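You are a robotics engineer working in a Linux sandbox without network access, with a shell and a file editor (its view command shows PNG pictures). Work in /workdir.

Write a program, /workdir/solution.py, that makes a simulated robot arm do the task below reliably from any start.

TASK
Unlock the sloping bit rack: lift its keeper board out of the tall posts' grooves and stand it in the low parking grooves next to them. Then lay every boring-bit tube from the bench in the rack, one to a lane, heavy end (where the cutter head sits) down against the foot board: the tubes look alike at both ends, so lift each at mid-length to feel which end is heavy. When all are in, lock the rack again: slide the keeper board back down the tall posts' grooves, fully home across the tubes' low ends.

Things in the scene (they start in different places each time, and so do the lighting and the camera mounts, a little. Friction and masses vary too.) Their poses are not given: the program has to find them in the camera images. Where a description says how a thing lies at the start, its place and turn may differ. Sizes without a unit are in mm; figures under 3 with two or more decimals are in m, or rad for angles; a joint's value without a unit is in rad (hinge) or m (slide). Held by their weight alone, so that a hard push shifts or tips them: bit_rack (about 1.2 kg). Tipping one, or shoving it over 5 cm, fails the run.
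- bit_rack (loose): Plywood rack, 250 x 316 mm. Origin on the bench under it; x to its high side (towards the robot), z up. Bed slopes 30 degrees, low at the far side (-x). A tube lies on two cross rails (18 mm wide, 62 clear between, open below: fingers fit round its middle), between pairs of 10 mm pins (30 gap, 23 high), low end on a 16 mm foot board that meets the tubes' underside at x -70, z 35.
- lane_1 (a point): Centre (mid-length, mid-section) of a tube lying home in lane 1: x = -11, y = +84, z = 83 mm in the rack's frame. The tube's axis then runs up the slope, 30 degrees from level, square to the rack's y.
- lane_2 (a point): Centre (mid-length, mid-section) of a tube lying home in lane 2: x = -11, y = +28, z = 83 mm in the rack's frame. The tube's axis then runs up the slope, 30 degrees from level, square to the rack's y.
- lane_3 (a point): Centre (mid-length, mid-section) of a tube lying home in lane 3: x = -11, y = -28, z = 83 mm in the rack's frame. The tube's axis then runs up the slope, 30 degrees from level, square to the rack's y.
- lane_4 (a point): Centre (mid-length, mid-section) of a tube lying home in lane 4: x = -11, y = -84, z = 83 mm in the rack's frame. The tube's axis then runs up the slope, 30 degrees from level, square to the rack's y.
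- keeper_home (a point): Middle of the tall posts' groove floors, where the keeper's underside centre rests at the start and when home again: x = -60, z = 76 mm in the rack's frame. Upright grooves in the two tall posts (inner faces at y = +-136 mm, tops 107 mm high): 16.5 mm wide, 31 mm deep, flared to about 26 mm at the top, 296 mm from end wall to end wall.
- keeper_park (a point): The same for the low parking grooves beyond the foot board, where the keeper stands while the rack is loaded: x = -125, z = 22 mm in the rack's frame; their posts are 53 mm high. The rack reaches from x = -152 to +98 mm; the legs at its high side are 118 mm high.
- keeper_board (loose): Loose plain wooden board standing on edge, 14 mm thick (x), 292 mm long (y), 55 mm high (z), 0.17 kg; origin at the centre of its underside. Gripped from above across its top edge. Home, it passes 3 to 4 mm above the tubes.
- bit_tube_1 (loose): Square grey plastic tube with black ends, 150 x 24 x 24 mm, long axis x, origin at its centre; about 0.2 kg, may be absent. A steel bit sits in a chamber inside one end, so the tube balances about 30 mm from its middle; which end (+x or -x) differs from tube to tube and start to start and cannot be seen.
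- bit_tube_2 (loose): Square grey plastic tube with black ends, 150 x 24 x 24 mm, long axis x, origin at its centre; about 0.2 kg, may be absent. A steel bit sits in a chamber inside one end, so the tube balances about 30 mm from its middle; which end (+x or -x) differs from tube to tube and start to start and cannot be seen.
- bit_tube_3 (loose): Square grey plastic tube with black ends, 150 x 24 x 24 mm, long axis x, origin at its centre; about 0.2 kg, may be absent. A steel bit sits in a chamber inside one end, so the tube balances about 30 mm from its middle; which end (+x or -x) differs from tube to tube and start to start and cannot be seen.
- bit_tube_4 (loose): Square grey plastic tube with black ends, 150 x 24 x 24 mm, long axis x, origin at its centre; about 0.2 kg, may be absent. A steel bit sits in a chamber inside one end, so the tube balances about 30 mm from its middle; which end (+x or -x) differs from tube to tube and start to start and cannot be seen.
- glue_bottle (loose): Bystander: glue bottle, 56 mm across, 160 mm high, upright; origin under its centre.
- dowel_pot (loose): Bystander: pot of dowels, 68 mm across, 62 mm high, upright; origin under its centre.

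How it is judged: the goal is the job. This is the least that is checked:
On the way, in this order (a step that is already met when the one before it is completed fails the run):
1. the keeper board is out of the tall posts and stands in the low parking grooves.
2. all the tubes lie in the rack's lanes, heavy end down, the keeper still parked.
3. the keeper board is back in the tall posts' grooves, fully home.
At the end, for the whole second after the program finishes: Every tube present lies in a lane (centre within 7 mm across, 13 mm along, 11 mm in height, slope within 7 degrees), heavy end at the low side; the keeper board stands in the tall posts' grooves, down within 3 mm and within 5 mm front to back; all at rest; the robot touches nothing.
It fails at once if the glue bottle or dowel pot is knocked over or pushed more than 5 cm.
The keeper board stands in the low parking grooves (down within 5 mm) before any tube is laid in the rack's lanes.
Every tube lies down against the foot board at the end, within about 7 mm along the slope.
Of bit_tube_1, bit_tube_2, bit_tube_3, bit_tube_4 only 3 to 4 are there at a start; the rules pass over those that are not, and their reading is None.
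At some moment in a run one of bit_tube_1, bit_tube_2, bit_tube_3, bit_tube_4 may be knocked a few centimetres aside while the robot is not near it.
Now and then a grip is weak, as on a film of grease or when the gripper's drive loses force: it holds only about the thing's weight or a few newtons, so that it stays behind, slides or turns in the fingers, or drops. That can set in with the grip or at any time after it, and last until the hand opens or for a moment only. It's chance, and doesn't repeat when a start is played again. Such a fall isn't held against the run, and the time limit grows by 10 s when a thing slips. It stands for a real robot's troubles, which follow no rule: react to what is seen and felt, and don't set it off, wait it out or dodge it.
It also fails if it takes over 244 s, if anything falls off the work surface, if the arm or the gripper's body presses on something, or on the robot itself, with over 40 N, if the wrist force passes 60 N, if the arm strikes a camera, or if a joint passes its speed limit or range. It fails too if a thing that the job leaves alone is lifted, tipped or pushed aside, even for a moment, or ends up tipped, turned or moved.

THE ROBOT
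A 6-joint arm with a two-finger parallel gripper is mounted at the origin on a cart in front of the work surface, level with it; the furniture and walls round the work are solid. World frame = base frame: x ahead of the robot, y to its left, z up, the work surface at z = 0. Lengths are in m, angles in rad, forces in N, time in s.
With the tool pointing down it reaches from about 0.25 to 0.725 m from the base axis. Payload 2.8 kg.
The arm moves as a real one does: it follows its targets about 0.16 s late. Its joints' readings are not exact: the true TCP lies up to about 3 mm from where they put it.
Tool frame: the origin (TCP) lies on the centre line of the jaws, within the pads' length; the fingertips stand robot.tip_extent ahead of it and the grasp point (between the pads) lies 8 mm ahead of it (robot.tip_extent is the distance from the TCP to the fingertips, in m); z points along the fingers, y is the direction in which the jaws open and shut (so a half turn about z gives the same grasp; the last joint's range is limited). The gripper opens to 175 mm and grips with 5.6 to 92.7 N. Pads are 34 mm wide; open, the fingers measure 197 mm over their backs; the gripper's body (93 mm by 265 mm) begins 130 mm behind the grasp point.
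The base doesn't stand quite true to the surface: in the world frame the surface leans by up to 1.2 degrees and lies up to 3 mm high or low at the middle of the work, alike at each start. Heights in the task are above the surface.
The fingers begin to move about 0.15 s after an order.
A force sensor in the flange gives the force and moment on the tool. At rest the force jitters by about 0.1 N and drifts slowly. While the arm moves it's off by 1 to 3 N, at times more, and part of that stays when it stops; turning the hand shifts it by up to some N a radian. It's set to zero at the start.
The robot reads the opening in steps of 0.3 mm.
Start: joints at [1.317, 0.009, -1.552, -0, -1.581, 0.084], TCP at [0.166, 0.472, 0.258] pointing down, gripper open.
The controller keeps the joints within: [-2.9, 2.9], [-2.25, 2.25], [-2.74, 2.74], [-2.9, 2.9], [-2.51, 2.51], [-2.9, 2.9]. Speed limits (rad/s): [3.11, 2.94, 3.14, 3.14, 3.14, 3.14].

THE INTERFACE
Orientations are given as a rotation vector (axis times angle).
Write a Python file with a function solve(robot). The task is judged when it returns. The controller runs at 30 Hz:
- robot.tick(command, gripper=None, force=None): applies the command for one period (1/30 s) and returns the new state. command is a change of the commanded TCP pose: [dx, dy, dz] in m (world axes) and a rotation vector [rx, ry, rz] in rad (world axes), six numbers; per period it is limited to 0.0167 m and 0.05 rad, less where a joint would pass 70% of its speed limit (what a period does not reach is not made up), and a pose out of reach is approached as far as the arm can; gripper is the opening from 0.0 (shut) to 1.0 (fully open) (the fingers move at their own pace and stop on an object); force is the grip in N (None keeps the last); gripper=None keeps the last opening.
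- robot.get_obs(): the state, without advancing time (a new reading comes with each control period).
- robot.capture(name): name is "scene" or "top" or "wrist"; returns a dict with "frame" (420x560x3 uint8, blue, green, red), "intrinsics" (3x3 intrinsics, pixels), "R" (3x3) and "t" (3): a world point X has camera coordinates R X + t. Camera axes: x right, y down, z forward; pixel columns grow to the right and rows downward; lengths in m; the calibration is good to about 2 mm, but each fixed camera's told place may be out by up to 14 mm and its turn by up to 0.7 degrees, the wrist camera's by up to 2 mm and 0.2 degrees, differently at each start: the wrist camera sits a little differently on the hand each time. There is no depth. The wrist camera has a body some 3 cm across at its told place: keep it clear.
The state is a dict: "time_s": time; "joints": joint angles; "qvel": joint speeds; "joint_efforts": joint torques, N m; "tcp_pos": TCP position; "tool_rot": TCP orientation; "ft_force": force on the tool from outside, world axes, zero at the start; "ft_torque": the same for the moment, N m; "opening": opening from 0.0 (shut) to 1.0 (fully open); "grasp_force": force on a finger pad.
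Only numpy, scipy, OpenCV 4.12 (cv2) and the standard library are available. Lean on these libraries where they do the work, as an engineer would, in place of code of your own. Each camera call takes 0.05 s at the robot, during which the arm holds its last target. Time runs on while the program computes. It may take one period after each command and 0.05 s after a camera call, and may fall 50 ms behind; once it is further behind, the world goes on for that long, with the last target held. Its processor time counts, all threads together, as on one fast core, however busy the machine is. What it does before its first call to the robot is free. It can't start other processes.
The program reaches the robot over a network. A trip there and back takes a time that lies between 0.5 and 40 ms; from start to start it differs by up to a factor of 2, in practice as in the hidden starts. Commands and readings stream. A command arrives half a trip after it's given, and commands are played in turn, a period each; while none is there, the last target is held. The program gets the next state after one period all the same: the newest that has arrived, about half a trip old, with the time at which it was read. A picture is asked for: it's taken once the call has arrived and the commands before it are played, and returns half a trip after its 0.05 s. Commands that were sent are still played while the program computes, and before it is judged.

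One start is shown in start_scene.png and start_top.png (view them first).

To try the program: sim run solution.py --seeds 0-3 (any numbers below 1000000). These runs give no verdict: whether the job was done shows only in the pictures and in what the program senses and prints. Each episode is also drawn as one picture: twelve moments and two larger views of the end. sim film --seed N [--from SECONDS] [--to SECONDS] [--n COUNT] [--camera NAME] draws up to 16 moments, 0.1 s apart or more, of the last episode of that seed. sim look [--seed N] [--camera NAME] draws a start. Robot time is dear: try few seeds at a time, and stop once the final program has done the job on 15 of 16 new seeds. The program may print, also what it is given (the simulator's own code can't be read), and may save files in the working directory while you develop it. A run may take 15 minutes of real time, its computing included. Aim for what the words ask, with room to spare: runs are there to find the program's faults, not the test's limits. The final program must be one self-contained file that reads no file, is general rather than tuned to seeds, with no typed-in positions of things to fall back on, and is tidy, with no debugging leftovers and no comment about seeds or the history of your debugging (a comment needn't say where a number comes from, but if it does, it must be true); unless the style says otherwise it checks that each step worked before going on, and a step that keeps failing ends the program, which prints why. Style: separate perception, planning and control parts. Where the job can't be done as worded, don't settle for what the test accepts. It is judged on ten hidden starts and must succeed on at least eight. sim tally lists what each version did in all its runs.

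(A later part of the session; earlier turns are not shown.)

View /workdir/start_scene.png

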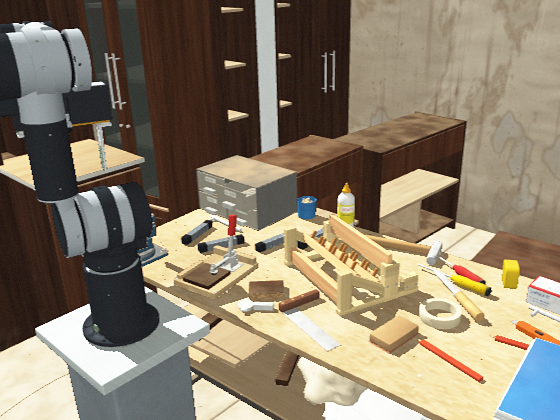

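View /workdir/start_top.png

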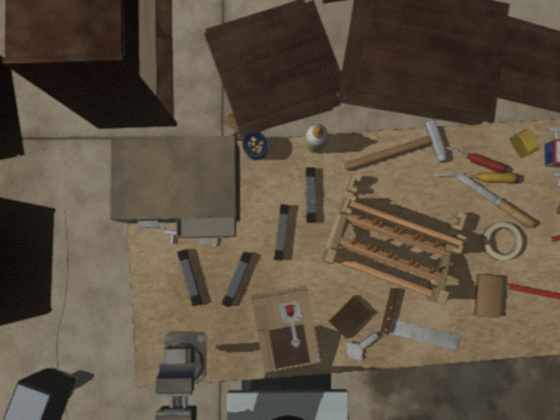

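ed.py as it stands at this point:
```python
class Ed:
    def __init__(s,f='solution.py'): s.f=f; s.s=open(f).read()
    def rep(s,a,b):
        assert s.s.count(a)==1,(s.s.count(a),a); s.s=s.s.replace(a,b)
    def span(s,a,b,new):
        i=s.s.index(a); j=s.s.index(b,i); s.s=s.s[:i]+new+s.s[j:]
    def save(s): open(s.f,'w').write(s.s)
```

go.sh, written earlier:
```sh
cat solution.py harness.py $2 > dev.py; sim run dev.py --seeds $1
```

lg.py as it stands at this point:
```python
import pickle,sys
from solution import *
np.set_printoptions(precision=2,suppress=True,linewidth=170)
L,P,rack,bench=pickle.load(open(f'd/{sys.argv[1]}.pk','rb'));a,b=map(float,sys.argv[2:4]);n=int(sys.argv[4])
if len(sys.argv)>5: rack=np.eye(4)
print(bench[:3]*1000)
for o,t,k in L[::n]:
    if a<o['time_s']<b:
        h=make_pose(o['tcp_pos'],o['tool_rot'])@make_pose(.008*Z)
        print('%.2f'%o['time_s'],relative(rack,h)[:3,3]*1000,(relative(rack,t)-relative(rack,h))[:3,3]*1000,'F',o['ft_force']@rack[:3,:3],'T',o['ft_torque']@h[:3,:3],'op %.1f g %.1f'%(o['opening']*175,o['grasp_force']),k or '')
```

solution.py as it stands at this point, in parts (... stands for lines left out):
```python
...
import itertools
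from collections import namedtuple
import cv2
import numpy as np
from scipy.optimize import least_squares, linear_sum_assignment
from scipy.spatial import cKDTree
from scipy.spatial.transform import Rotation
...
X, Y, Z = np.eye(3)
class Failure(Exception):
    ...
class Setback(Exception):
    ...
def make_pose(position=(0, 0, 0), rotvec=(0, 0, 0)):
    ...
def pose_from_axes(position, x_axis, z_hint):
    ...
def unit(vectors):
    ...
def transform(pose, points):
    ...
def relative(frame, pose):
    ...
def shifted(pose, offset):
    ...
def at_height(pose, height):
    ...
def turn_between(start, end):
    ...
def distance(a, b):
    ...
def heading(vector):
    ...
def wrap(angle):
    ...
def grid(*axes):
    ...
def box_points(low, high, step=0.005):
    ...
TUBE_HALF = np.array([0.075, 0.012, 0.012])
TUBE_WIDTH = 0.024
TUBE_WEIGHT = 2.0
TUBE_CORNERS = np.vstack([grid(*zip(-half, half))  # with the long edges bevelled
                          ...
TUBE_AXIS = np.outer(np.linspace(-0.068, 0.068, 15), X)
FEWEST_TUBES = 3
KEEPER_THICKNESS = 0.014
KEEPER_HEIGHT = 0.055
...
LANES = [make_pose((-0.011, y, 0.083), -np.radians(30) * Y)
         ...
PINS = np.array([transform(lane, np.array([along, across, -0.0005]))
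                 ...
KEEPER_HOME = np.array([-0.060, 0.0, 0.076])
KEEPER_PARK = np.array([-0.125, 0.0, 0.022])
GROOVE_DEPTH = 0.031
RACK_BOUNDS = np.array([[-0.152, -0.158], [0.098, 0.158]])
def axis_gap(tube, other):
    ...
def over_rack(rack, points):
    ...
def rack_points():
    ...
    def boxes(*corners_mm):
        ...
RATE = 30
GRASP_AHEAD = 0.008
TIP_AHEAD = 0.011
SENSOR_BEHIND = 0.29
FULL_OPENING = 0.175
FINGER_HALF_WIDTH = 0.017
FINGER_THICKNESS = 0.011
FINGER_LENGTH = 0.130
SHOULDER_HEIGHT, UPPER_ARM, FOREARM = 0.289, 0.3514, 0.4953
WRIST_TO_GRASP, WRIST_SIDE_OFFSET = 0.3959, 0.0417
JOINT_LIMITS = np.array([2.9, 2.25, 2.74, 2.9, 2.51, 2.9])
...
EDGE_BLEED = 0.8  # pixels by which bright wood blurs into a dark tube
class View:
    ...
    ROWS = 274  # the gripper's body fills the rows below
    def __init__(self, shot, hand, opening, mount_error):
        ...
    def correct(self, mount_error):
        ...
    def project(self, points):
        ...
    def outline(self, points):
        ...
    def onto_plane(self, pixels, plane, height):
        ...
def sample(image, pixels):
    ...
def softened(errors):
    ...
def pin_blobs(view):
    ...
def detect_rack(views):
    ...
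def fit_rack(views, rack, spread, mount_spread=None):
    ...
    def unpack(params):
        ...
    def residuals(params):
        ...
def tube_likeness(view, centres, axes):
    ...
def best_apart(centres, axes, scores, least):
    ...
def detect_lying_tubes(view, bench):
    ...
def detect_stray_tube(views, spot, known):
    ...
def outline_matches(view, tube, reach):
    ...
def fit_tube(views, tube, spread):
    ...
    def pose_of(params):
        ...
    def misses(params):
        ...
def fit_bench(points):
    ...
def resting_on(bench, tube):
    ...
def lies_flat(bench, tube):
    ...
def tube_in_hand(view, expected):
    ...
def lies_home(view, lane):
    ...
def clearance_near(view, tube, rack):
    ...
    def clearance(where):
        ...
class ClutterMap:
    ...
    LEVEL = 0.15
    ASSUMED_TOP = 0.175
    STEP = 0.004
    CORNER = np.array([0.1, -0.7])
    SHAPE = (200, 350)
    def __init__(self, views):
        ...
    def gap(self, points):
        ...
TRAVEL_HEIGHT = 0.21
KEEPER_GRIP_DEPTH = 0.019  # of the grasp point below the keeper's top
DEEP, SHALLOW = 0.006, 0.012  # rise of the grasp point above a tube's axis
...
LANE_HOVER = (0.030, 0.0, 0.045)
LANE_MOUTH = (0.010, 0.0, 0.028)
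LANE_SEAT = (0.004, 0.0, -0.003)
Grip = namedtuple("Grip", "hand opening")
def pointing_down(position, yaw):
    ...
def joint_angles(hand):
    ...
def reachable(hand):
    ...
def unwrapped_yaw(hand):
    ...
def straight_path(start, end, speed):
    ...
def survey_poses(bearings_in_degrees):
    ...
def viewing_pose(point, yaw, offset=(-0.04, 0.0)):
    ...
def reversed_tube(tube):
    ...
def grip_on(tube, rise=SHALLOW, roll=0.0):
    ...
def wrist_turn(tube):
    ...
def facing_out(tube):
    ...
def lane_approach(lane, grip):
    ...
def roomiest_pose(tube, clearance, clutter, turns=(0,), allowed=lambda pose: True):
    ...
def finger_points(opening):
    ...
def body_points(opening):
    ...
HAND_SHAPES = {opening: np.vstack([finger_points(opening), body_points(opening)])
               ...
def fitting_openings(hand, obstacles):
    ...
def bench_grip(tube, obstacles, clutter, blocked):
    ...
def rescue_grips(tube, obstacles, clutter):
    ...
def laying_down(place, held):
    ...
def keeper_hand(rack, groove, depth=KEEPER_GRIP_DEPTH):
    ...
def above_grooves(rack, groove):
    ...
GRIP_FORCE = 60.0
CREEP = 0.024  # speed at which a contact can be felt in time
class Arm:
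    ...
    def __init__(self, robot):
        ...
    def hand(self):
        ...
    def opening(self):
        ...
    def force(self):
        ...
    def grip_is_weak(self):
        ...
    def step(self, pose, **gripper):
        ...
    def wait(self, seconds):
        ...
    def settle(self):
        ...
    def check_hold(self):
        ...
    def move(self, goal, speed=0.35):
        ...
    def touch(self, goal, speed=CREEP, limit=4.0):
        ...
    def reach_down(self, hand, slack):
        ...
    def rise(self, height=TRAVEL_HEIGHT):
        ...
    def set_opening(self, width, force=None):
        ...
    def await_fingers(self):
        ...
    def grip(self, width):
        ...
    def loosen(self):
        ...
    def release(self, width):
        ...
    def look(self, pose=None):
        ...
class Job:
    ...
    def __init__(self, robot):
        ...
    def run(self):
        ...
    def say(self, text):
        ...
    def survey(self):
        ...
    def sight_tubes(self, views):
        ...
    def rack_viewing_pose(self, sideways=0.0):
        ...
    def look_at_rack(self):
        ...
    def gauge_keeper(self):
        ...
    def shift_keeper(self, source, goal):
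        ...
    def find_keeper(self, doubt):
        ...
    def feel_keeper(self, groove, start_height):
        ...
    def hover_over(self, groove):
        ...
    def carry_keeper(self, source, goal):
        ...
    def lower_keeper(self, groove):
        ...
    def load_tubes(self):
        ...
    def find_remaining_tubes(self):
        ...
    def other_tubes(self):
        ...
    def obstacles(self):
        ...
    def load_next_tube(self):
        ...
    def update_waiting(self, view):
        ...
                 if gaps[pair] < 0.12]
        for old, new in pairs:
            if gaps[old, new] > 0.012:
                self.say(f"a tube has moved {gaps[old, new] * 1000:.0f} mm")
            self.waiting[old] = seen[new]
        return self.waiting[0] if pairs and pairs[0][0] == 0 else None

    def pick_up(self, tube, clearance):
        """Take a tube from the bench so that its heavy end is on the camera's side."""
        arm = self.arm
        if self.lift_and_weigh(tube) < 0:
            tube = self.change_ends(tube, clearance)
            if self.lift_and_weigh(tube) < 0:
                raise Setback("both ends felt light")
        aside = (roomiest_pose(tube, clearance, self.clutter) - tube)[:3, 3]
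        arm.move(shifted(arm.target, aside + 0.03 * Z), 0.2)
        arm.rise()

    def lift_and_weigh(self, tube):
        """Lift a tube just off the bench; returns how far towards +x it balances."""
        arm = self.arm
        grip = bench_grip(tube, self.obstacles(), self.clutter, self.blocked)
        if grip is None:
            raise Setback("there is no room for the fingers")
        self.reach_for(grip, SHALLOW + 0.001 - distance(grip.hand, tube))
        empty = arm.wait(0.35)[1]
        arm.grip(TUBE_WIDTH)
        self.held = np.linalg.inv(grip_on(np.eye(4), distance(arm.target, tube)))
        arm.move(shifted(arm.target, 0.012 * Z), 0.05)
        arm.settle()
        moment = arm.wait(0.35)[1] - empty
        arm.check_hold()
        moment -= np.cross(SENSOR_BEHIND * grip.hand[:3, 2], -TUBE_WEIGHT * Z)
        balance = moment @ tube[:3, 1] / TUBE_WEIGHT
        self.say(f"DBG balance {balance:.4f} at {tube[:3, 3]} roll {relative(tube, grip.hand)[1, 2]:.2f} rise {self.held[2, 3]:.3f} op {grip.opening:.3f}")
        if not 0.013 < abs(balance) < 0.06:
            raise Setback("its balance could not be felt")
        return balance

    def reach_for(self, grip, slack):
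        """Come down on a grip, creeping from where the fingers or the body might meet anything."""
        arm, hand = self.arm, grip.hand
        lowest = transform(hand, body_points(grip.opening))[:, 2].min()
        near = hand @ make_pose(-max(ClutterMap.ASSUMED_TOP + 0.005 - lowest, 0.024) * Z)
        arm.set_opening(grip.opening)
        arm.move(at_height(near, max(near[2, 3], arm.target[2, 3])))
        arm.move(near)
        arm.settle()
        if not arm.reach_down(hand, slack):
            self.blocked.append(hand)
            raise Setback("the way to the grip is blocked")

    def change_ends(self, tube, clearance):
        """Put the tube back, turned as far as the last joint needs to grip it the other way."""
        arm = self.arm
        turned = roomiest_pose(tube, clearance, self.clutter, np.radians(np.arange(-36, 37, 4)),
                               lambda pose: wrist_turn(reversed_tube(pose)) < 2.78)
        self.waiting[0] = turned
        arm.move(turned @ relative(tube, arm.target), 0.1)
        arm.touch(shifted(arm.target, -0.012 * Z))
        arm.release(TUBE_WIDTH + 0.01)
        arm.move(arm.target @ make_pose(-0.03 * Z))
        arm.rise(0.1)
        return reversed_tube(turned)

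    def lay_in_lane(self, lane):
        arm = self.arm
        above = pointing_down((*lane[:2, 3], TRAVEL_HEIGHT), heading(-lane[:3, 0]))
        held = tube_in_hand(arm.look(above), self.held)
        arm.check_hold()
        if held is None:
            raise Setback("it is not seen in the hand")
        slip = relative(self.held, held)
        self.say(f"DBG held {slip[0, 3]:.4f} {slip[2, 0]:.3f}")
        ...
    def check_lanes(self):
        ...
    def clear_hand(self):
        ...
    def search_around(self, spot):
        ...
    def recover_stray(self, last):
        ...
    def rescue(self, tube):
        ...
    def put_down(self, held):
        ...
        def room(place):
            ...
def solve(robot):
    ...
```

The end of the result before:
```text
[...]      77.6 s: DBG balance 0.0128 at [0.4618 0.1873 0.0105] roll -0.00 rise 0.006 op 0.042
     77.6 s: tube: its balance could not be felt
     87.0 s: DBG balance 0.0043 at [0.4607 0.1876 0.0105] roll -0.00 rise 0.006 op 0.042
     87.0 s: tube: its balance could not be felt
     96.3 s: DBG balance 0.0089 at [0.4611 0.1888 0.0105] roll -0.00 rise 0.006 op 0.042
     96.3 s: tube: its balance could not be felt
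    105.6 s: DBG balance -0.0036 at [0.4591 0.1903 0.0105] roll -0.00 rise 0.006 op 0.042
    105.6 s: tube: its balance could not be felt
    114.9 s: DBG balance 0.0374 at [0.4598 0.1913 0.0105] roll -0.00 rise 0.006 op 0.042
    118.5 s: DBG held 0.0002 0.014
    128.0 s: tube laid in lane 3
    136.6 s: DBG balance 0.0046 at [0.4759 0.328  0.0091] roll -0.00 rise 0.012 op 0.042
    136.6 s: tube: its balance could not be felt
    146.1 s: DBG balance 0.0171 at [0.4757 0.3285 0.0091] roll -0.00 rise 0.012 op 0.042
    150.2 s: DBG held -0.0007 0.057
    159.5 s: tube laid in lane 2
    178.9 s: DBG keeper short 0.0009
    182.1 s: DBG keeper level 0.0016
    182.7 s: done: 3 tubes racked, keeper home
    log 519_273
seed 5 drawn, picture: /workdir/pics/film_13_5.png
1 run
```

```bash
cd /workdir; sed -i 's/precision=2/precision=3/' lg.py; python3 lg.py 519_273 83.6 87.1 3 w;  python3 lg.py 519_273 102.4 105.7 4 w; python3 lg.py 519_273 133.4 136.7 4 w
```

```text
[[1000.       0.      -0.002  503.399]
 [   0.     999.945   10.489   80.481]
 [   0.002  -10.489  999.945   -0.345]]
83.68 [460.75  188.211  37.071] [-0.086 -0.371 -3.919] F [ 3.795 -1.765 -0.041] T [0.037 0.246 0.148] op 41.9 g 0.0 
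83.78 [460.795 188.14   34.695] [-0.132 -0.325 -3.943] F [ 4.145 -2.514  0.356] T [0.029 0.275 0.156] op 41.9 g 0.0 
83.88 [460.784 188.143  32.298] [-0.12  -0.354 -3.946] F [ 3.465 -1.671  0.274] T [0.014 0.228 0.127] op 41.9 g 0.0 
83.98 [460.772 188.152  29.899] [-0.108 -0.387 -3.947] F [ 3.633 -1.996  1.312] T [0.015 0.239 0.13 ] op 41.9 g 0.0 
84.08 [460.759 188.153  27.5  ] [-0.095 -0.414 -3.948] F [ 3.576 -2.806  0.3  ] T [-0.005  0.256  0.136] op 41.9 g 0.0 
84.18 [460.751 188.159  25.101] [-0.087 -0.444 -3.948] F [ 4.019 -2.61   0.666] T [0.034 0.232 0.139] op 41.9 g 0.0 
84.28 [460.735 188.159  22.699] [-0.071 -0.47  -3.947] F [ 3.563 -2.753  0.191] T [0.008 0.248 0.13 ] op 41.9 g 0.0 
84.38 [460.723 188.166  20.3  ] [-0.059 -0.5   -3.768] F [ 3.666 -2.737  0.276] T [0.012 0.247 0.131] op 41.9 g 0.0 
84.48 [460.607 188.118  18.11 ] [ 0.057 -0.453 -1.578] F [ 3.374 -2.601  0.366] T [0.038 0.205 0.121] op 41.9 g 0.0 
84.58 [460.514 188.075  17.197] [ 0.15  -0.409 -0.665] F [ 3.706 -2.115  1.07 ] T [0.036 0.238 0.136] op 41.9 g 0.0 
84.68 [460.67  188.156  17.152] [-0.006 -0.49  -0.62 ] F [ 3.281 -2.143  0.922] T [0.026 0.221 0.131] op 41.9 g 0.0 
84.78 [460.714 188.181  17.154] [-0.05  -0.515 -0.622] F [ 3.799 -2.114  1.136] T [0.038 0.228 0.13 ] op 41.9 g 0.0 
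84.88 [460.725 188.183  17.152] [-0.061 -0.518 -0.62 ] F [ 3.48  -2.235  0.712] T [0.037 0.229 0.131] op 41.9 g 0.0 
84.98 [460.728 188.181  17.154] [-0.064 -0.516 -0.622] F [ 3.498 -2.277  1.046] T [0.034 0.235 0.13 ] op 41.9 g 0.0 
85.08 [460.772 188.081  17.154] [-0.109 -0.415 -0.622] F [ 4.064 -1.738  0.792] T [0.036 0.255 0.142] op 41.9 g 0.0 
85.18 [460.813 187.985  17.153] [-0.149 -0.319 -0.622] F [ 3.97  -2.198  0.986] T [0.032 0.246 0.142] op 41.9 g 0.0 
85.28 [460.824 187.959  17.153] [-0.16  -0.293 -0.622] F [ 4.055 -2.132  1.173] T [0.035 0.25  0.144] op 41.9 g 0.0 
85.38 [460.825 187.954  17.153] [-0.161 -0.288 -0.621] F [ 4.164 -2.103  1.196] T [0.036 0.251 0.147] op 40.1 g 0.0 
85.48 [460.891 187.938  17.172] [-0.227 -0.273 -0.641] F [ 4.633 -0.929  1.06 ] T [0.301 0.26  0.151] op 23.9 g 14.8 
85.58 [460.896 187.946  17.154] [-0.232 -0.28  -0.623] F [ 3.094 -1.616  2.61 ] T [ 0.077 -0.011  0.121] op 23.9 g 14.9 
85.68 [460.915 187.938  17.162] [-0.251 -0.273 -0.631] F [ 3.914 -2.199  2.729] T [0.054 0.204 0.12 ] op 23.9 g 59.9 
85.78 [460.917 187.939  17.164] [-0.253 -0.273 -0.632] F [ 3.807 -2.369  2.83 ] T [0.054 0.2   0.119] op 23.9 g 59.9 
85.88 [460.914 187.937  17.162] [-0.25  -0.272 -0.63 ] F [ 3.455 -2.233  2.897] T [0.055 0.197 0.115] op 23.9 g 59.9 
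85.98 [460.919 187.939  17.165] [-0.255 -0.273 -0.579] F [ 3.459 -2.228  2.307] T [0.059 0.21  0.11 ] op 23.9 g 59.9 
86.08 [460.915 187.94   17.167] [-0.252 -0.274  1.162] F [ 3.633 -2.219  2.759] T [0.06  0.208 0.112] op 23.9 g 59.9 
86.18 [460.918 187.94   17.165] [-0.255 -0.274  5.367] F [ 3.715 -2.027  2.736] T [0.071 0.217 0.121] op 23.9 g 59.9 
86.28 [459.146 187.012  18.256] [1.517 0.653 8.478] F [ 3.641 -2.073 -3.311] T [-0.022  0.18   0.148] op 23.9 g 59.9 
86.38 [459.004 186.915  22.676] [1.66 0.75 5.8 ] F [ 3.718 -1.651 -1.644] T [-0.029  0.201  0.137] op 23.9 g 59.9 
86.48 [460.445 187.65   26.983] [0.219 0.016 1.549] F [ 3.926 -2.402 -2.102] T [0.001 0.235 0.126] op 23.9 g 59.9 
86.58 [460.798 187.83   28.494] [-0.134 -0.164  0.037] F [ 3.647 -2.026 -2.371] T [-0.001  0.226  0.134] op 23.9 g 59.9 
86.68 [460.619 187.736  28.655] [ 0.045 -0.07  -0.124] F [ 3.482 -2.378 -2.654] T [-0.019  0.22   0.135] op 23.9 g 59.9 
86.78 [460.625 187.737  28.752] [ 0.039 -0.072 -0.221] F [ 3.605 -2.56  -2.865] T [-0.016  0.231  0.133] op 23.9 g 59.9 
86.88 [460.691 187.773  28.849] [-0.027 -0.107 -0.317] F [ 3.755 -2.354 -2.756] T [-0.019  0.226  0.129] op 23.9 g 59.9 
86.98 [460.721 187.788  28.899] [-0.057 -0.123 -0.367] F [ 3.683 -2.659 -2.711] T [-0.017  0.232  0.137] op 23.9 g 59.9 
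87.08 [460.763 187.808  28.994] [-0.099 -0.143 -0.462] F [ 3.922 -2.142 -2.881] T [-0.021  0.234  0.14 ] op 23.9 g 59.9 
[[1000.       0.      -0.002  503.399]
 [   0.     999.945   10.489   80.481]
 [   0.002  -10.489  999.945   -0.345]]
102.42 [459.216 190.831  34.694] [-0.128 -0.331 -3.944] F [ 3.347 -2.192  0.604] T [-0.01   0.257  0.129] op 41.9 g 0.0 
102.55 [459.202 190.835  31.498] [-0.114 -0.369 -3.948] F [ 3.675 -1.338 -0.056] T [0.037 0.251 0.137] op 41.9 g 0.0 
102.68 [459.187 190.844  28.3  ] [-0.099 -0.411 -3.95 ] F [ 4.067 -2.229  0.606] T [0.032 0.265 0.144] op 41.9 g 0.0 
102.82 [459.17  190.849  25.096] [-0.082 -0.45  -3.946] F [ 3.845 -2.504  0.45 ] T [-0.002  0.258  0.137] op 41.9 g 0.0 
102.95 [459.152 190.856  21.898] [-0.064 -0.49  -3.948] F [ 3.157 -1.839  0.027] T [-0.009  0.254  0.127] op 41.9 g 0.0 
103.08 [459.104 190.843  18.744] [-0.015 -0.493 -2.24 ] F [ 3.122 -2.477 -0.042] T [0.009 0.262 0.135] op 41.9 g 0.0 
103.22 [458.937 190.761  17.171] [ 0.151 -0.41  -0.668] F [ 3.022 -1.9    0.846] T [0.01  0.216 0.115] op 41.9 g 0.0 
103.35 [459.113 190.859  17.123] [-0.025 -0.508 -0.62 ] F [ 3.168 -1.653  0.49 ] T [0.024 0.222 0.117] op 41.9 g 0.0 
103.48 [459.144 190.872  17.123] [-0.056 -0.522 -0.62 ] F [ 3.33  -2.003  0.5  ] T [0.017 0.229 0.121] op 41.9 g 0.0 
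103.62 [459.185 190.779  17.121] [-0.097 -0.429 -0.618] F [ 3.249 -1.865  0.257] T [0.013 0.219 0.117] op 41.9 g 0.0 
103.75 [459.235 190.659  17.121] [-0.147 -0.308 -0.617] F [ 3.221 -1.839  0.468] T [0.006 0.218 0.116] op 41.9 g 0.0 
103.88 [459.246 190.64   17.123] [-0.158 -0.289 -0.62 ] F [ 2.891 -2.006  0.231] T [0.001 0.213 0.113] op 41.9 g 0.0 
104.02 [459.247 190.64   17.123] [-0.159 -0.289 -0.62 ] F [ 3.022 -2.006  0.235] T [0.003 0.214 0.107] op 40.1 g 0.0 
104.15 [459.332 190.623  17.131] [-0.244 -0.273 -0.627] F [ 2.724 -1.752  1.485] T [0.044 0.109 0.088] op 23.9 g 14.9 
104.28 [459.339 190.626  17.132] [-0.251 -0.275 -0.629] F [ 3.248 -2.235  2.167] T [0.036 0.212 0.087] op 23.9 g 59.8 
104.42 [459.337 190.621  17.131] [-0.249 -0.27  -0.628] F [ 3.416 -1.93   2.191] T [0.033 0.196 0.089] op 23.9 g 59.8 
104.55 [459.339 190.623  17.131] [-0.25  -0.272 -0.627] F [ 3.471 -1.736  1.907] T [0.041 0.197 0.095] op 23.9 g 59.8 
104.68 [459.339 190.624  17.135] [-0.251 -0.273  0.228] F [ 3.085 -1.891  2.143] T [0.036 0.198 0.096] op 23.9 g 59.8 
104.82 [459.341 190.621  17.133] [-0.253 -0.27   5.37 ] F [ 2.748 -2.093  1.663] T [0.046 0.199 0.101] op 23.9 g 59.8 
104.95 [457.092 189.422  19.379] [1.997 0.928 8.264] F [ 2.503 -2.353 -2.514] T [-0.087  0.155  0.133] op 23.9 g 59.8 
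105.08 [458.469 190.125  25.819] [0.619 0.226 2.685] F [ 4.414 -1.189 -2.472] T [0.028 0.245 0.148] op 23.9 g 59.8 
105.22 [459.221 190.515  28.464] [-0.132 -0.164  0.04 ] F [ 4.05  -2.554 -2.565] T [-0.043  0.245  0.128] op 23.9 g 59.8 
105.35 [459.024 190.41   28.654] [ 0.065 -0.059 -0.151] F [ 3.324 -2.583 -2.65 ] T [-0.038  0.22   0.135] op 23.9 g 59.8 
105.48 [459.096 190.445  28.789] [-0.008 -0.095 -0.286] F [ 3.651 -2.89  -2.388] T [-0.045  0.223  0.119] op 23.9 g 59.8 
105.62 [459.149 190.475  28.873] [-0.061 -0.124 -0.37 ] F [ 3.349 -2.851 -2.52 ] T [-0.037  0.227  0.12 ] op 23.9 g 59.8 
[[1000.       0.      -0.002  503.399]
 [   0.     999.945   10.489   80.481]
 [   0.002  -10.489  999.945   -0.345]]
133.47 [475.97  328.625  37.867] [-0.095 -0.349 -3.915] F [ 2.419 -0.252  0.518] T [-0.03   0.091  0.03 ] op 41.9 g 0.0 
133.60 [475.974 328.604  34.684] [-0.099 -0.362 -3.932] F [1.668 0.155 0.144] T [-0.036  0.086  0.03 ] op 41.9 g 0.0 
133.73 [475.967 328.576  31.484] [-0.092 -0.368 -3.932] F [1.521 0.239 1.27 ] T [-0.032  0.089  0.025] op 41.9 g 0.0 
133.87 [476.006 328.498  28.29 ] [-0.131 -0.323 -3.937] F [ 1.971 -0.649  0.181] T [-0.078  0.127  0.032] op 41.9 g 0.0 
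134.00 [476.043 328.431  25.104] [-0.167 -0.29  -3.951] F [ 1.109 -0.707  0.811] T [-0.014  0.078  0.024] op 41.9 g 0.0 
134.13 [475.918 328.308  22.298] [-0.042 -0.168 -1.239] F [ 1.667 -0.737  0.624] T [-0.024  0.072  0.022] op 41.9 g 0.0 
134.27 [475.963 328.342  21.674] [-0.087 -0.201 -0.616] F [ 2.192 -0.298  0.499] T [-0.047  0.091  0.019] op 41.9 g 0.0 
134.40 [476.043 328.405  21.671] [-0.168 -0.265 -0.612] F [ 1.988 -0.246  0.453] T [-0.045  0.088  0.019] op 41.9 g 0.0 
134.53 [476.052 328.413  21.673] [-0.177 -0.272 -0.615] F [ 1.867 -0.08   0.716] T [-0.049  0.102  0.028] op 41.9 g 0.0 
134.67 [476.054 328.415  21.675] [-0.178 -0.274 -0.616] F [ 1.92  -0.575  0.432] T [-0.052  0.091  0.025] op 41.9 g 0.0 
134.80 [476.054 328.416  21.671] [-0.178 -0.276 -0.612] F [ 1.658 -0.345  0.602] T [-0.05   0.098  0.024] op 41.9 g 0.0 
134.93 [476.053 328.414  21.67 ] [-0.178 -0.274 -0.612] F [ 2.013 -0.582  0.551] T [-0.047  0.091  0.025] op 41.9 g 0.0 
135.07 [476.054 328.416  21.671] [-0.178 -0.275 -0.612] F [ 1.839 -0.311  0.646] T [-0.049  0.094  0.022] op 35.0 g 0.0 
135.20 [476.061 328.415  21.678] [-0.185 -0.274 -0.619] F [ 1.897 -0.783  0.977] T [-0.068  0.082  0.023] op 23.9 g 15.0 
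135.33 [476.061 328.414  21.679] [-0.186 -0.273 -0.621] F [ 2.162 -0.48   1.036] T [-0.076  0.092  0.03 ] op 23.7 g 60.0 
135.47 [476.06  328.415  21.68 ] [-0.185 -0.275 -0.622] F [ 2.222 -0.473  0.792] T [-0.08   0.095  0.027] op 23.7 g 60.0 
135.60 [476.06  328.412  21.677] [-0.185 -0.271 -0.618] F [ 2.028 -0.311  1.018] T [-0.077  0.092  0.026] op 23.7 g 60.0 
135.73 [476.06  328.415  21.678] [-0.184 -0.275  1.178] F [ 2.184 -0.573  1.258] T [-0.082  0.089  0.024] op 23.7 g 60.0 
135.87 [475.989 328.365  21.694] [-0.114 -0.225  6.865] F [ 2.901  0.419 -0.83 ] T [0.    0.283 0.02 ] op 23.7 g 60.0 
136.00 [474.295 326.969  25.126] [1.58  1.172 7.635] F [ 1.574  0.08  -2.916] T [-0.069  0.012  0.033] op 23.7 g 60.0 
136.13 [475.747 328.135  31.344] [0.128 0.005 1.714] F [ 2.423 -0.172 -2.045] T [-0.057  0.074  0.015] op 23.7 g 60.0 
136.27 [476.004 328.336  33.104] [-0.128 -0.195 -0.046] F [ 2.445 -0.043 -2.85 ] T [-0.081  0.09   0.038] op 23.7 g 60.0 
136.40 [475.866 328.225  33.203] [ 0.01  -0.085 -0.144] F [ 2.436 -0.143 -3.063] T [-0.081  0.095  0.04 ] op 23.7 g 60.0 
136.53 [475.925 328.276  33.334] [-0.05  -0.136 -0.275] F [ 2.442 -0.241 -2.716] T [-0.083  0.088  0.035] op 23.7 g 60.0 
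136.67 [475.959 328.302  33.412] [-0.084 -0.162 -0.353] F [ 2.462 -0.154 -2.703] T [-0.083  0.079  0.035] op 23.7 g 60.0
```

```bash
cd /workdir; cat > pl.py <<'E'
import pickle,sys
from solution import *
L,P,rack,bench=pickle.load(open(f'd/{sys.argv[1]}.pk','rb'));a,b=map(float,sys.argv[2:4])
O=[o for o,_,_ in L if a<o['time_s']<b];t=np.array([o['time_s'] for o in O])
R=Rotation.from_rotvec([o['tool_rot'] for o in O]);T=R.inv().apply([o['ft_torque'] for o in O]);F=R.inv().apply([o['ft_force'] for o in O]);G=R.inv().apply([0,0,-1])
ch=[('z',np.array([o['tcp_pos'][2] for o in O]),.15),('grip',np.array([o['grasp_force'] for o in O]),65),('Ty',T[:,1],.12),('Tx',T[:,0],.12),('Tz',T[:,2],.12),('Fz',F[:,2],4),('Fx',F[:,0],4),('gx*2',G[:,0]*2,.12)]
I=[]
for n,v,s in ch:
    im=np.full((180,1800,3),255,np.uint8);m=np.median(v);x=(t-a)/(b-a)*1800
    for k in(0,45,90,135):cv2.line(im,(0,k),(1800,k),(200,200,200) if k else (0,0,0))
    cv2.polylines(im,[np.c_[x,90-(v-m)/s*90].astype(np.int32)],False,(200,0,0));cv2.putText(im,f'{n} mid {m:.2f} grid {s/2}',(5,18),0,.6,(0,0,255));I.append(im)
cv2.imwrite('m.png',np.vstack(I))
E
python3 pl.py 519_273 90 116
```

View /workdir/m.png

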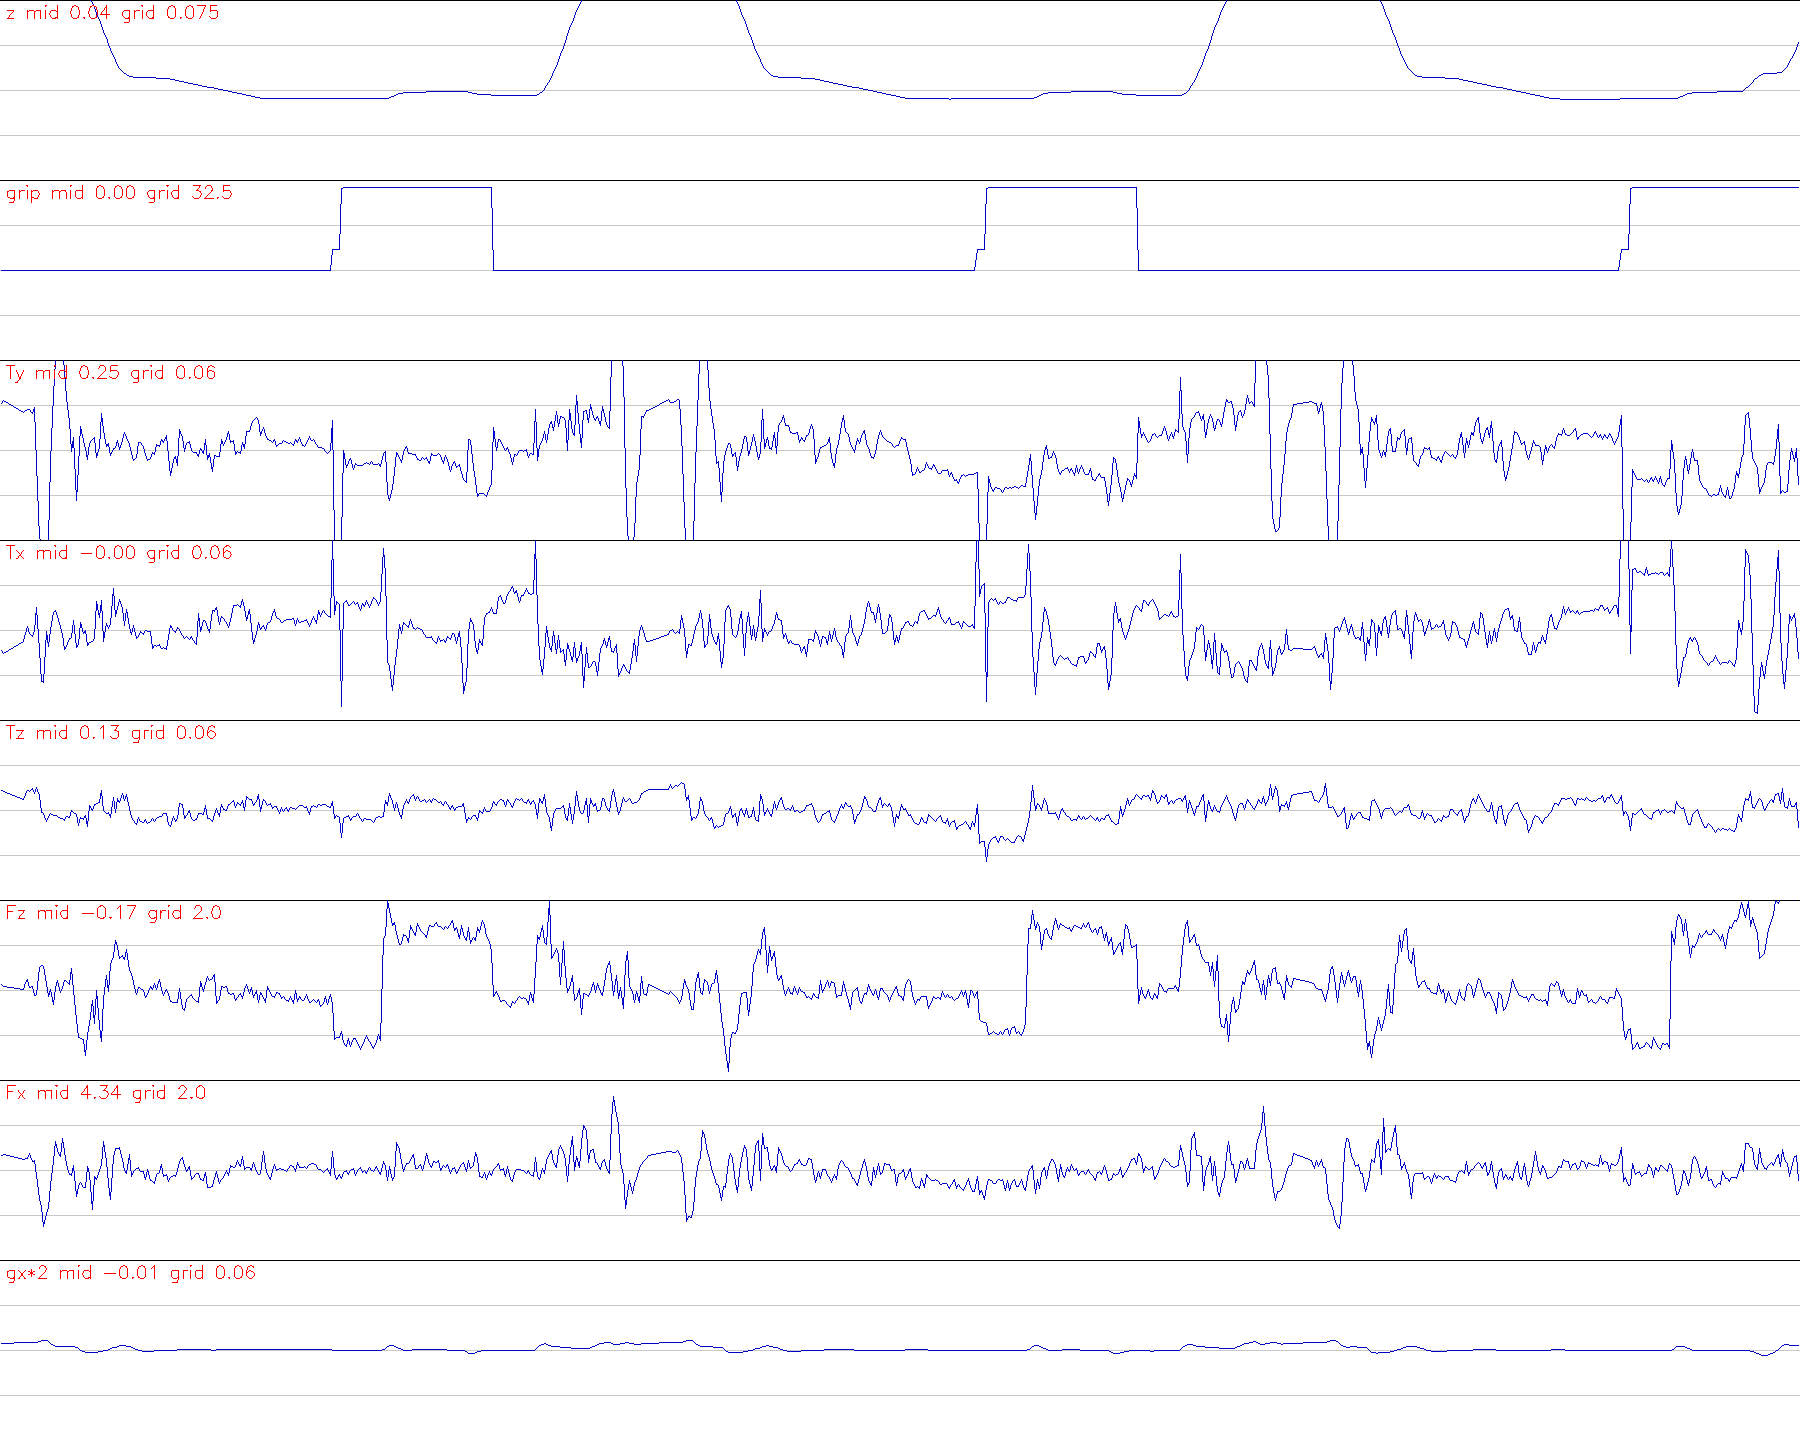

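```bash
cd /workdir; cat > e2.py <<'E'
from ed import Ed
e=Ed()
e.span('    def pick_up(','    def reach_for','''    def pick_up(self, tube, clearance):
        """Take a tube from the bench so that its heavy end is on the camera's side."""
        arm = self.arm
        self.straddle(tube)
        if self.weigh(tube) < 0:
            tube = self.change_ends(tube, clearance)
            self.straddle(tube)
        self.grip_tube(tube)
        aside = (roomiest_pose(tube, clearance, self.clutter) - tube)[:3, 3]
        arm.move(shifted(arm.target, aside + 0.03 * Z), 0.2)
        arm.rise()

    def straddle(self, tube):
        """Bring the open fingers down round the middle of a lying tube."""
        grip = bench_grip(tube, self.obstacles(), self.clutter, self.blocked)
        if grip is None:
            raise Setback("there is no room for the fingers")
        self.say(f"DBG straddle {tube[:3, 3]} roll {relative(tube, grip.hand)[1, 2]:.2f} rise {distance(grip.hand, tube):.3f} op {grip.opening:.3f}")
        self.reach_for(grip, SHALLOW + 0.001 - distance(grip.hand, tube))

    def grip_tube(self, tube):
        self.held = np.linalg.inv(grip_on(np.eye(4), distance(self.arm.target, tube)))
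        self.arm.grip(TUBE_WIDTH)

    def weigh(self, tube):
        """Lift a straddled tube just off the bench; returns how far towards +x it balances.

        The sensor's error changes whenever the arm moves, so the load is read as the step
        on letting go, with the arm at rest.
        """
        arm, hand = self.arm, self.arm.target
        self.grip_tube(tube)
        arm.move(shifted(hand, (0.004 + TUBE_HALF[1] * abs(hand[2, 1])) * Z), 0.03)
        arm.settle()
        arm.wait(0.15)
        loaded = arm.wait(0.3)
        arm.check_hold()
        if arm.grip_is_weak:
            raise Setback("the grip has gone weak")
        arm.release(TUBE_WIDTH + 0.009)
        force, moment = loaded - arm.wait(0.3)
        arm.move(hand, 0.03)
        weight = max(-force[2], 0.1)
        moment -= np.cross(SENSOR_BEHIND * hand[:3, 2], -weight * Z)
        balance = moment @ tube[:3, 1] / weight
        self.say(f"DBG balance {balance:.4f} weight {weight:.2f}")
        if weight < 0.5 * TUBE_WEIGHT or not 0.015 < abs(balance) < 0.055:
            raise Setback("its balance could not be felt")
        return balance

''')
e.span('    def change_ends(','        arm.move(arm.target @ make_pose(-0.03','''    def change_ends(self, tube, clearance):
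        """Leave a straddled tube, turned as far as the last joint needs to grip it reversed."""
        arm = self.arm

        def reversible(pose):
            return wrist_turn(reversed_tube(pose)) < JOINT_LIMITS[5] - 0.12

        if not reversible(tube):
            turns = np.radians(np.arange(-36, 37, 4))
            turned = roomiest_pose(tube, clearance, self.clutter, turns, reversible)
            self.grip_tube(tube)
            arm.move(shifted(arm.target, 0.008 * Z), 0.05)
            arm.move(turned @ relative(tube, arm.target), 0.1)
            tube = self.waiting[0] = turned
            arm.touch(shifted(arm.target, -0.007 * Z))
            arm.release(TUBE_WIDTH + 0.01)
''')
e.rep('return reversed_tube(turned)','return reversed_tube(tube)')
e.save()
E
python3 e2.py && sh go.sh 7-10
```

```text
seed 7: ran (176.39 s, 1.99 s of it while the program computed)
  peaks (forces smoothed over 0.04 s; joint_speed as a share of its limit): {'wrist_N': 22.38, 'joint_speed': 0.46}
  printed:
     15.0 s: found the rack and 4 tubes
     19.8 s: DBG keeper level 0.0009
     28.6 s: DBG keeper short 0.0000
     31.9 s: DBG keeper level 0.0004
     31.9 s: keeper parked
     36.4 s: DBG straddle [ 0.5712 -0.0176  0.0133] roll -0.00 rise 0.006 op 0.042
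     43.3 s: DBG balance 0.0182 weight 1.92
    DBG regrip 44.0583 0.023909197439121985 10.35905197262764
     48.1 s: DBG held -0.0006 0.065
     57.5 s: tube laid in lane 4
     59.3 s: DBG straddle [0.6598 0.0476 0.0128] roll 0.21 rise 0.012 op 0.042
     67.2 s: DBG balance -0.0332 weight 2.02
    DBG regrip 67.9167 0.024166285583628672 1.8832864053547382
     72.5 s: DBG straddle [0.6598 0.0476 0.0128] roll -0.10 rise 0.012 op 0.042
     83.7 s: DBG held 0.0008 0.025
     93.0 s: tube laid in lane 3
     95.0 s: DBG straddle [0.4396 0.1712 0.0109] roll -0.00 rise 0.006 op 0.042
    102.1 s: DBG balance -0.0301 weight 2.26
    DBG regrip 102.8167 0.023909197439121985 10.064875334501266
    106.9 s: DBG straddle [0.4297 0.1695 0.0109] roll -0.00 rise 0.006 op 0.042
    118.4 s: DBG held 0.0009 0.074
    127.6 s: tube laid in lane 2
    130.0 s: DBG straddle [0.4721 0.2725 0.0099] roll 0.10 rise 0.006 op 0.036
    137.7 s: DBG balance -0.0318 weight 2.23
    138.8 s: DBG straddle [0.4721 0.2725 0.0099] roll -0.10 rise 0.006 op 0.036
    150.5 s: DBG held 0.0007 0.064
    DBG flatter 1.0
    159.8 s: tube laid in lane 1
    171.1 s: DBG keeper short 0.0011
    174.4 s: DBG keeper level 0.0009
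    174.9 s: done: 4 tubes racked, keeper home
    log 540_241
seed 8: ran (145.71 s, 2.73 s of it while the program computed)
  peaks (forces smoothed over 0.04 s; joint_speed as a share of its limit): {'wrist_N': 19.04, 'joint_speed': 0.44}
  printed:
     15.0 s: found the rack and 3 tubes
     19.8 s: DBG keeper level 0.0012
     28.6 s: DBG keeper short 0.0002
     31.8 s: DBG keeper level 0.0008
     31.8 s: keeper parked
     36.5 s: DBG straddle [ 0.6347 -0.0097  0.0133] roll 0.10 rise 0.006 op 0.036
     44.0 s: DBG balance -0.0309 weight 2.10
     45.6 s: tube: the hand met something
     49.1 s: DBG straddle [ 0.6356 -0.0091  0.0133] roll 0.10 rise 0.006 op 0.036
     56.6 s: DBG balance -0.0322 weight 1.87
     58.3 s: tube: the hand met something
     61.8 s: DBG straddle [ 0.6363 -0.0086  0.0133] roll 0.10 rise 0.006 op 0.036
     69.3 s: DBG balance -0.0318 weight 1.97
     71.0 s: tube: the hand met something
     74.5 s: DBG straddle [ 0.6371 -0.0081  0.0133] roll 0.10 rise 0.012 op 0.042
     81.7 s: DBG balance -0.0304 weight 2.19
     83.4 s: tube: the hand met something
     86.3 s: DBG straddle [ 0.6374 -0.008   0.0133] roll 0.10 rise 0.012 op 0.042
     93.5 s: DBG balance -0.0306 weight 2.19
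     95.2 s: tube: the hand met something
     98.0 s: DBG straddle [ 0.6377 -0.0079  0.0133] roll 0.10 rise 0.012 op 0.042
    105.2 s: DBG balance -0.0319 weight 1.99
    107.0 s: tube: the hand met something
    109.8 s: DBG straddle [ 0.638  -0.0078  0.0133] roll 0.10 rise 0.012 op 0.042
    117.0 s: DBG balance -0.0300 weight 2.28
    118.8 s: tube: the hand met something
    121.6 s: DBG straddle [ 0.6384 -0.0077  0.0133] roll 0.10 rise 0.012 op 0.042
    128.8 s: DBG balance -0.0372 weight 1.51
    130.5 s: tube: the hand met something
    133.3 s: DBG straddle [ 0.6388 -0.0077  0.0133] roll 0.10 rise 0.012 op 0.042
    140.6 s: DBG balance -0.0321 weight 1.98
    142.3 s: tube: the hand met something
    144.3 s: stopped: loading the tubes keeps going wrong
    log 531_265
seed 9: ran (178.07 s, 1.52 s of it while the program computed)
  peaks (forces smoothed over 0.04 s; joint_speed as a share of its limit): {'wrist_N': 20.02, 'joint_speed': 0.48}
  printed:
     15.0 s: found the rack and 4 tubes
     19.5 s: DBG keeper level 0.0008
     28.2 s: DBG keeper short 0.0009
     31.5 s: DBG keeper level 0.0011
     31.5 s: keeper parked
     36.1 s: DBG straddle [0.6595 0.0257 0.0135] roll 0.21 rise 0.012 op 0.042
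     44.0 s: DBG balance -0.0319 weight 2.20
     48.0 s: DBG straddle [0.6595 0.0257 0.0135] roll -0.21 rise 0.012 op 0.042
     58.9 s: DBG held -0.0000 -0.018
     68.3 s: tube laid in lane 4
     70.0 s: DBG straddle [0.5203 0.053  0.0131] roll -0.00 rise 0.006 op 0.042
     76.9 s: DBG balance -0.0379 weight 1.96
     78.6 s: tube: the hand met something
     82.0 s: DBG straddle [0.5202 0.0531 0.0131] roll -0.00 rise 0.006 op 0.042
     88.8 s: DBG balance -0.0325 weight 2.20
     90.5 s: tube: the hand met something
     93.9 s: DBG straddle [0.521  0.0534 0.0131] roll -0.00 rise 0.006 op 0.042
    100.9 s: DBG balance -0.0316 weight 2.15
    102.5 s: tube: the hand met something
    105.9 s: DBG straddle [0.5214 0.0537 0.0131] roll -0.00 rise 0.006 op 0.042
    112.8 s: DBG balance -0.0336 weight 1.98
    114.5 s: tube: the hand met something
    117.9 s: DBG straddle [0.5215 0.0538 0.0131] roll -0.00 rise 0.006 op 0.042
    124.7 s: DBG balance -0.0319 weight 2.07
    126.4 s: tube: the hand met something
    129.8 s: DBG straddle [0.522  0.054  0.0131] roll -0.00 rise 0.006 op 0.042
    136.7 s: DBG balance -0.0329 weight 1.95
    138.4 s: tube: the hand met something
    141.7 s: DBG straddle [0.5221 0.0541 0.0131] roll -0.00 rise 0.006 op 0.042
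    148.7 s: DBG balance -0.0329 weight 2.03
    150.3 s: tube: the hand met something
    153.7 s: DBG straddle [0.522  0.0542 0.0131] roll -0.00 rise 0.006 op 0.042
    160.6 s: DBG balance -0.0311 weight 2.05
    162.2 s: tube: the hand met something
    165.6 s: DBG straddle [0.5223 0.0544 0.0131] roll -0.00 rise 0.006 op 0.042
    172.5 s: DBG balance -0.0322 weight 2.04
    174.1 s: tube: the hand met something
    176.6 s: stopped: loading the tubes keeps going wrong
    log 542_227
seed 10: ran (47.83 s, 0.9 s of it while the program computed)
  peaks (forces smoothed over 0.04 s; joint_speed as a share of its limit): {'wrist_N': 31.31, 'joint_speed': 0.45}
  printed:
     14.8 s: found the rack and 4 tubes
     19.0 s: DBG keeper level 0.0024
     27.9 s: DBG keeper short 0.0002
     31.0 s: DBG keeper level 0.0019
     31.0 s: keeper parked
     35.7 s: DBG straddle [ 0.6701 -0.0232  0.0119] roll -0.00 rise 0.006 op 0.042
     42.7 s: DBG balance 0.0263 weight 1.87
     44.2 s: tube: the hand met something
     46.5 s: stopped: the hand met something
    log 535_267
seed 7 drawn, picture: /workdir/pics/film_17_7.png
seed 8 drawn, picture: /workdir/pics/film_17_8.png
seed 9 drawn, picture: /workdir/pics/film_17_9.png
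seed 10 drawn, picture: /workdir/pics/film_17_10.png
4 run
```

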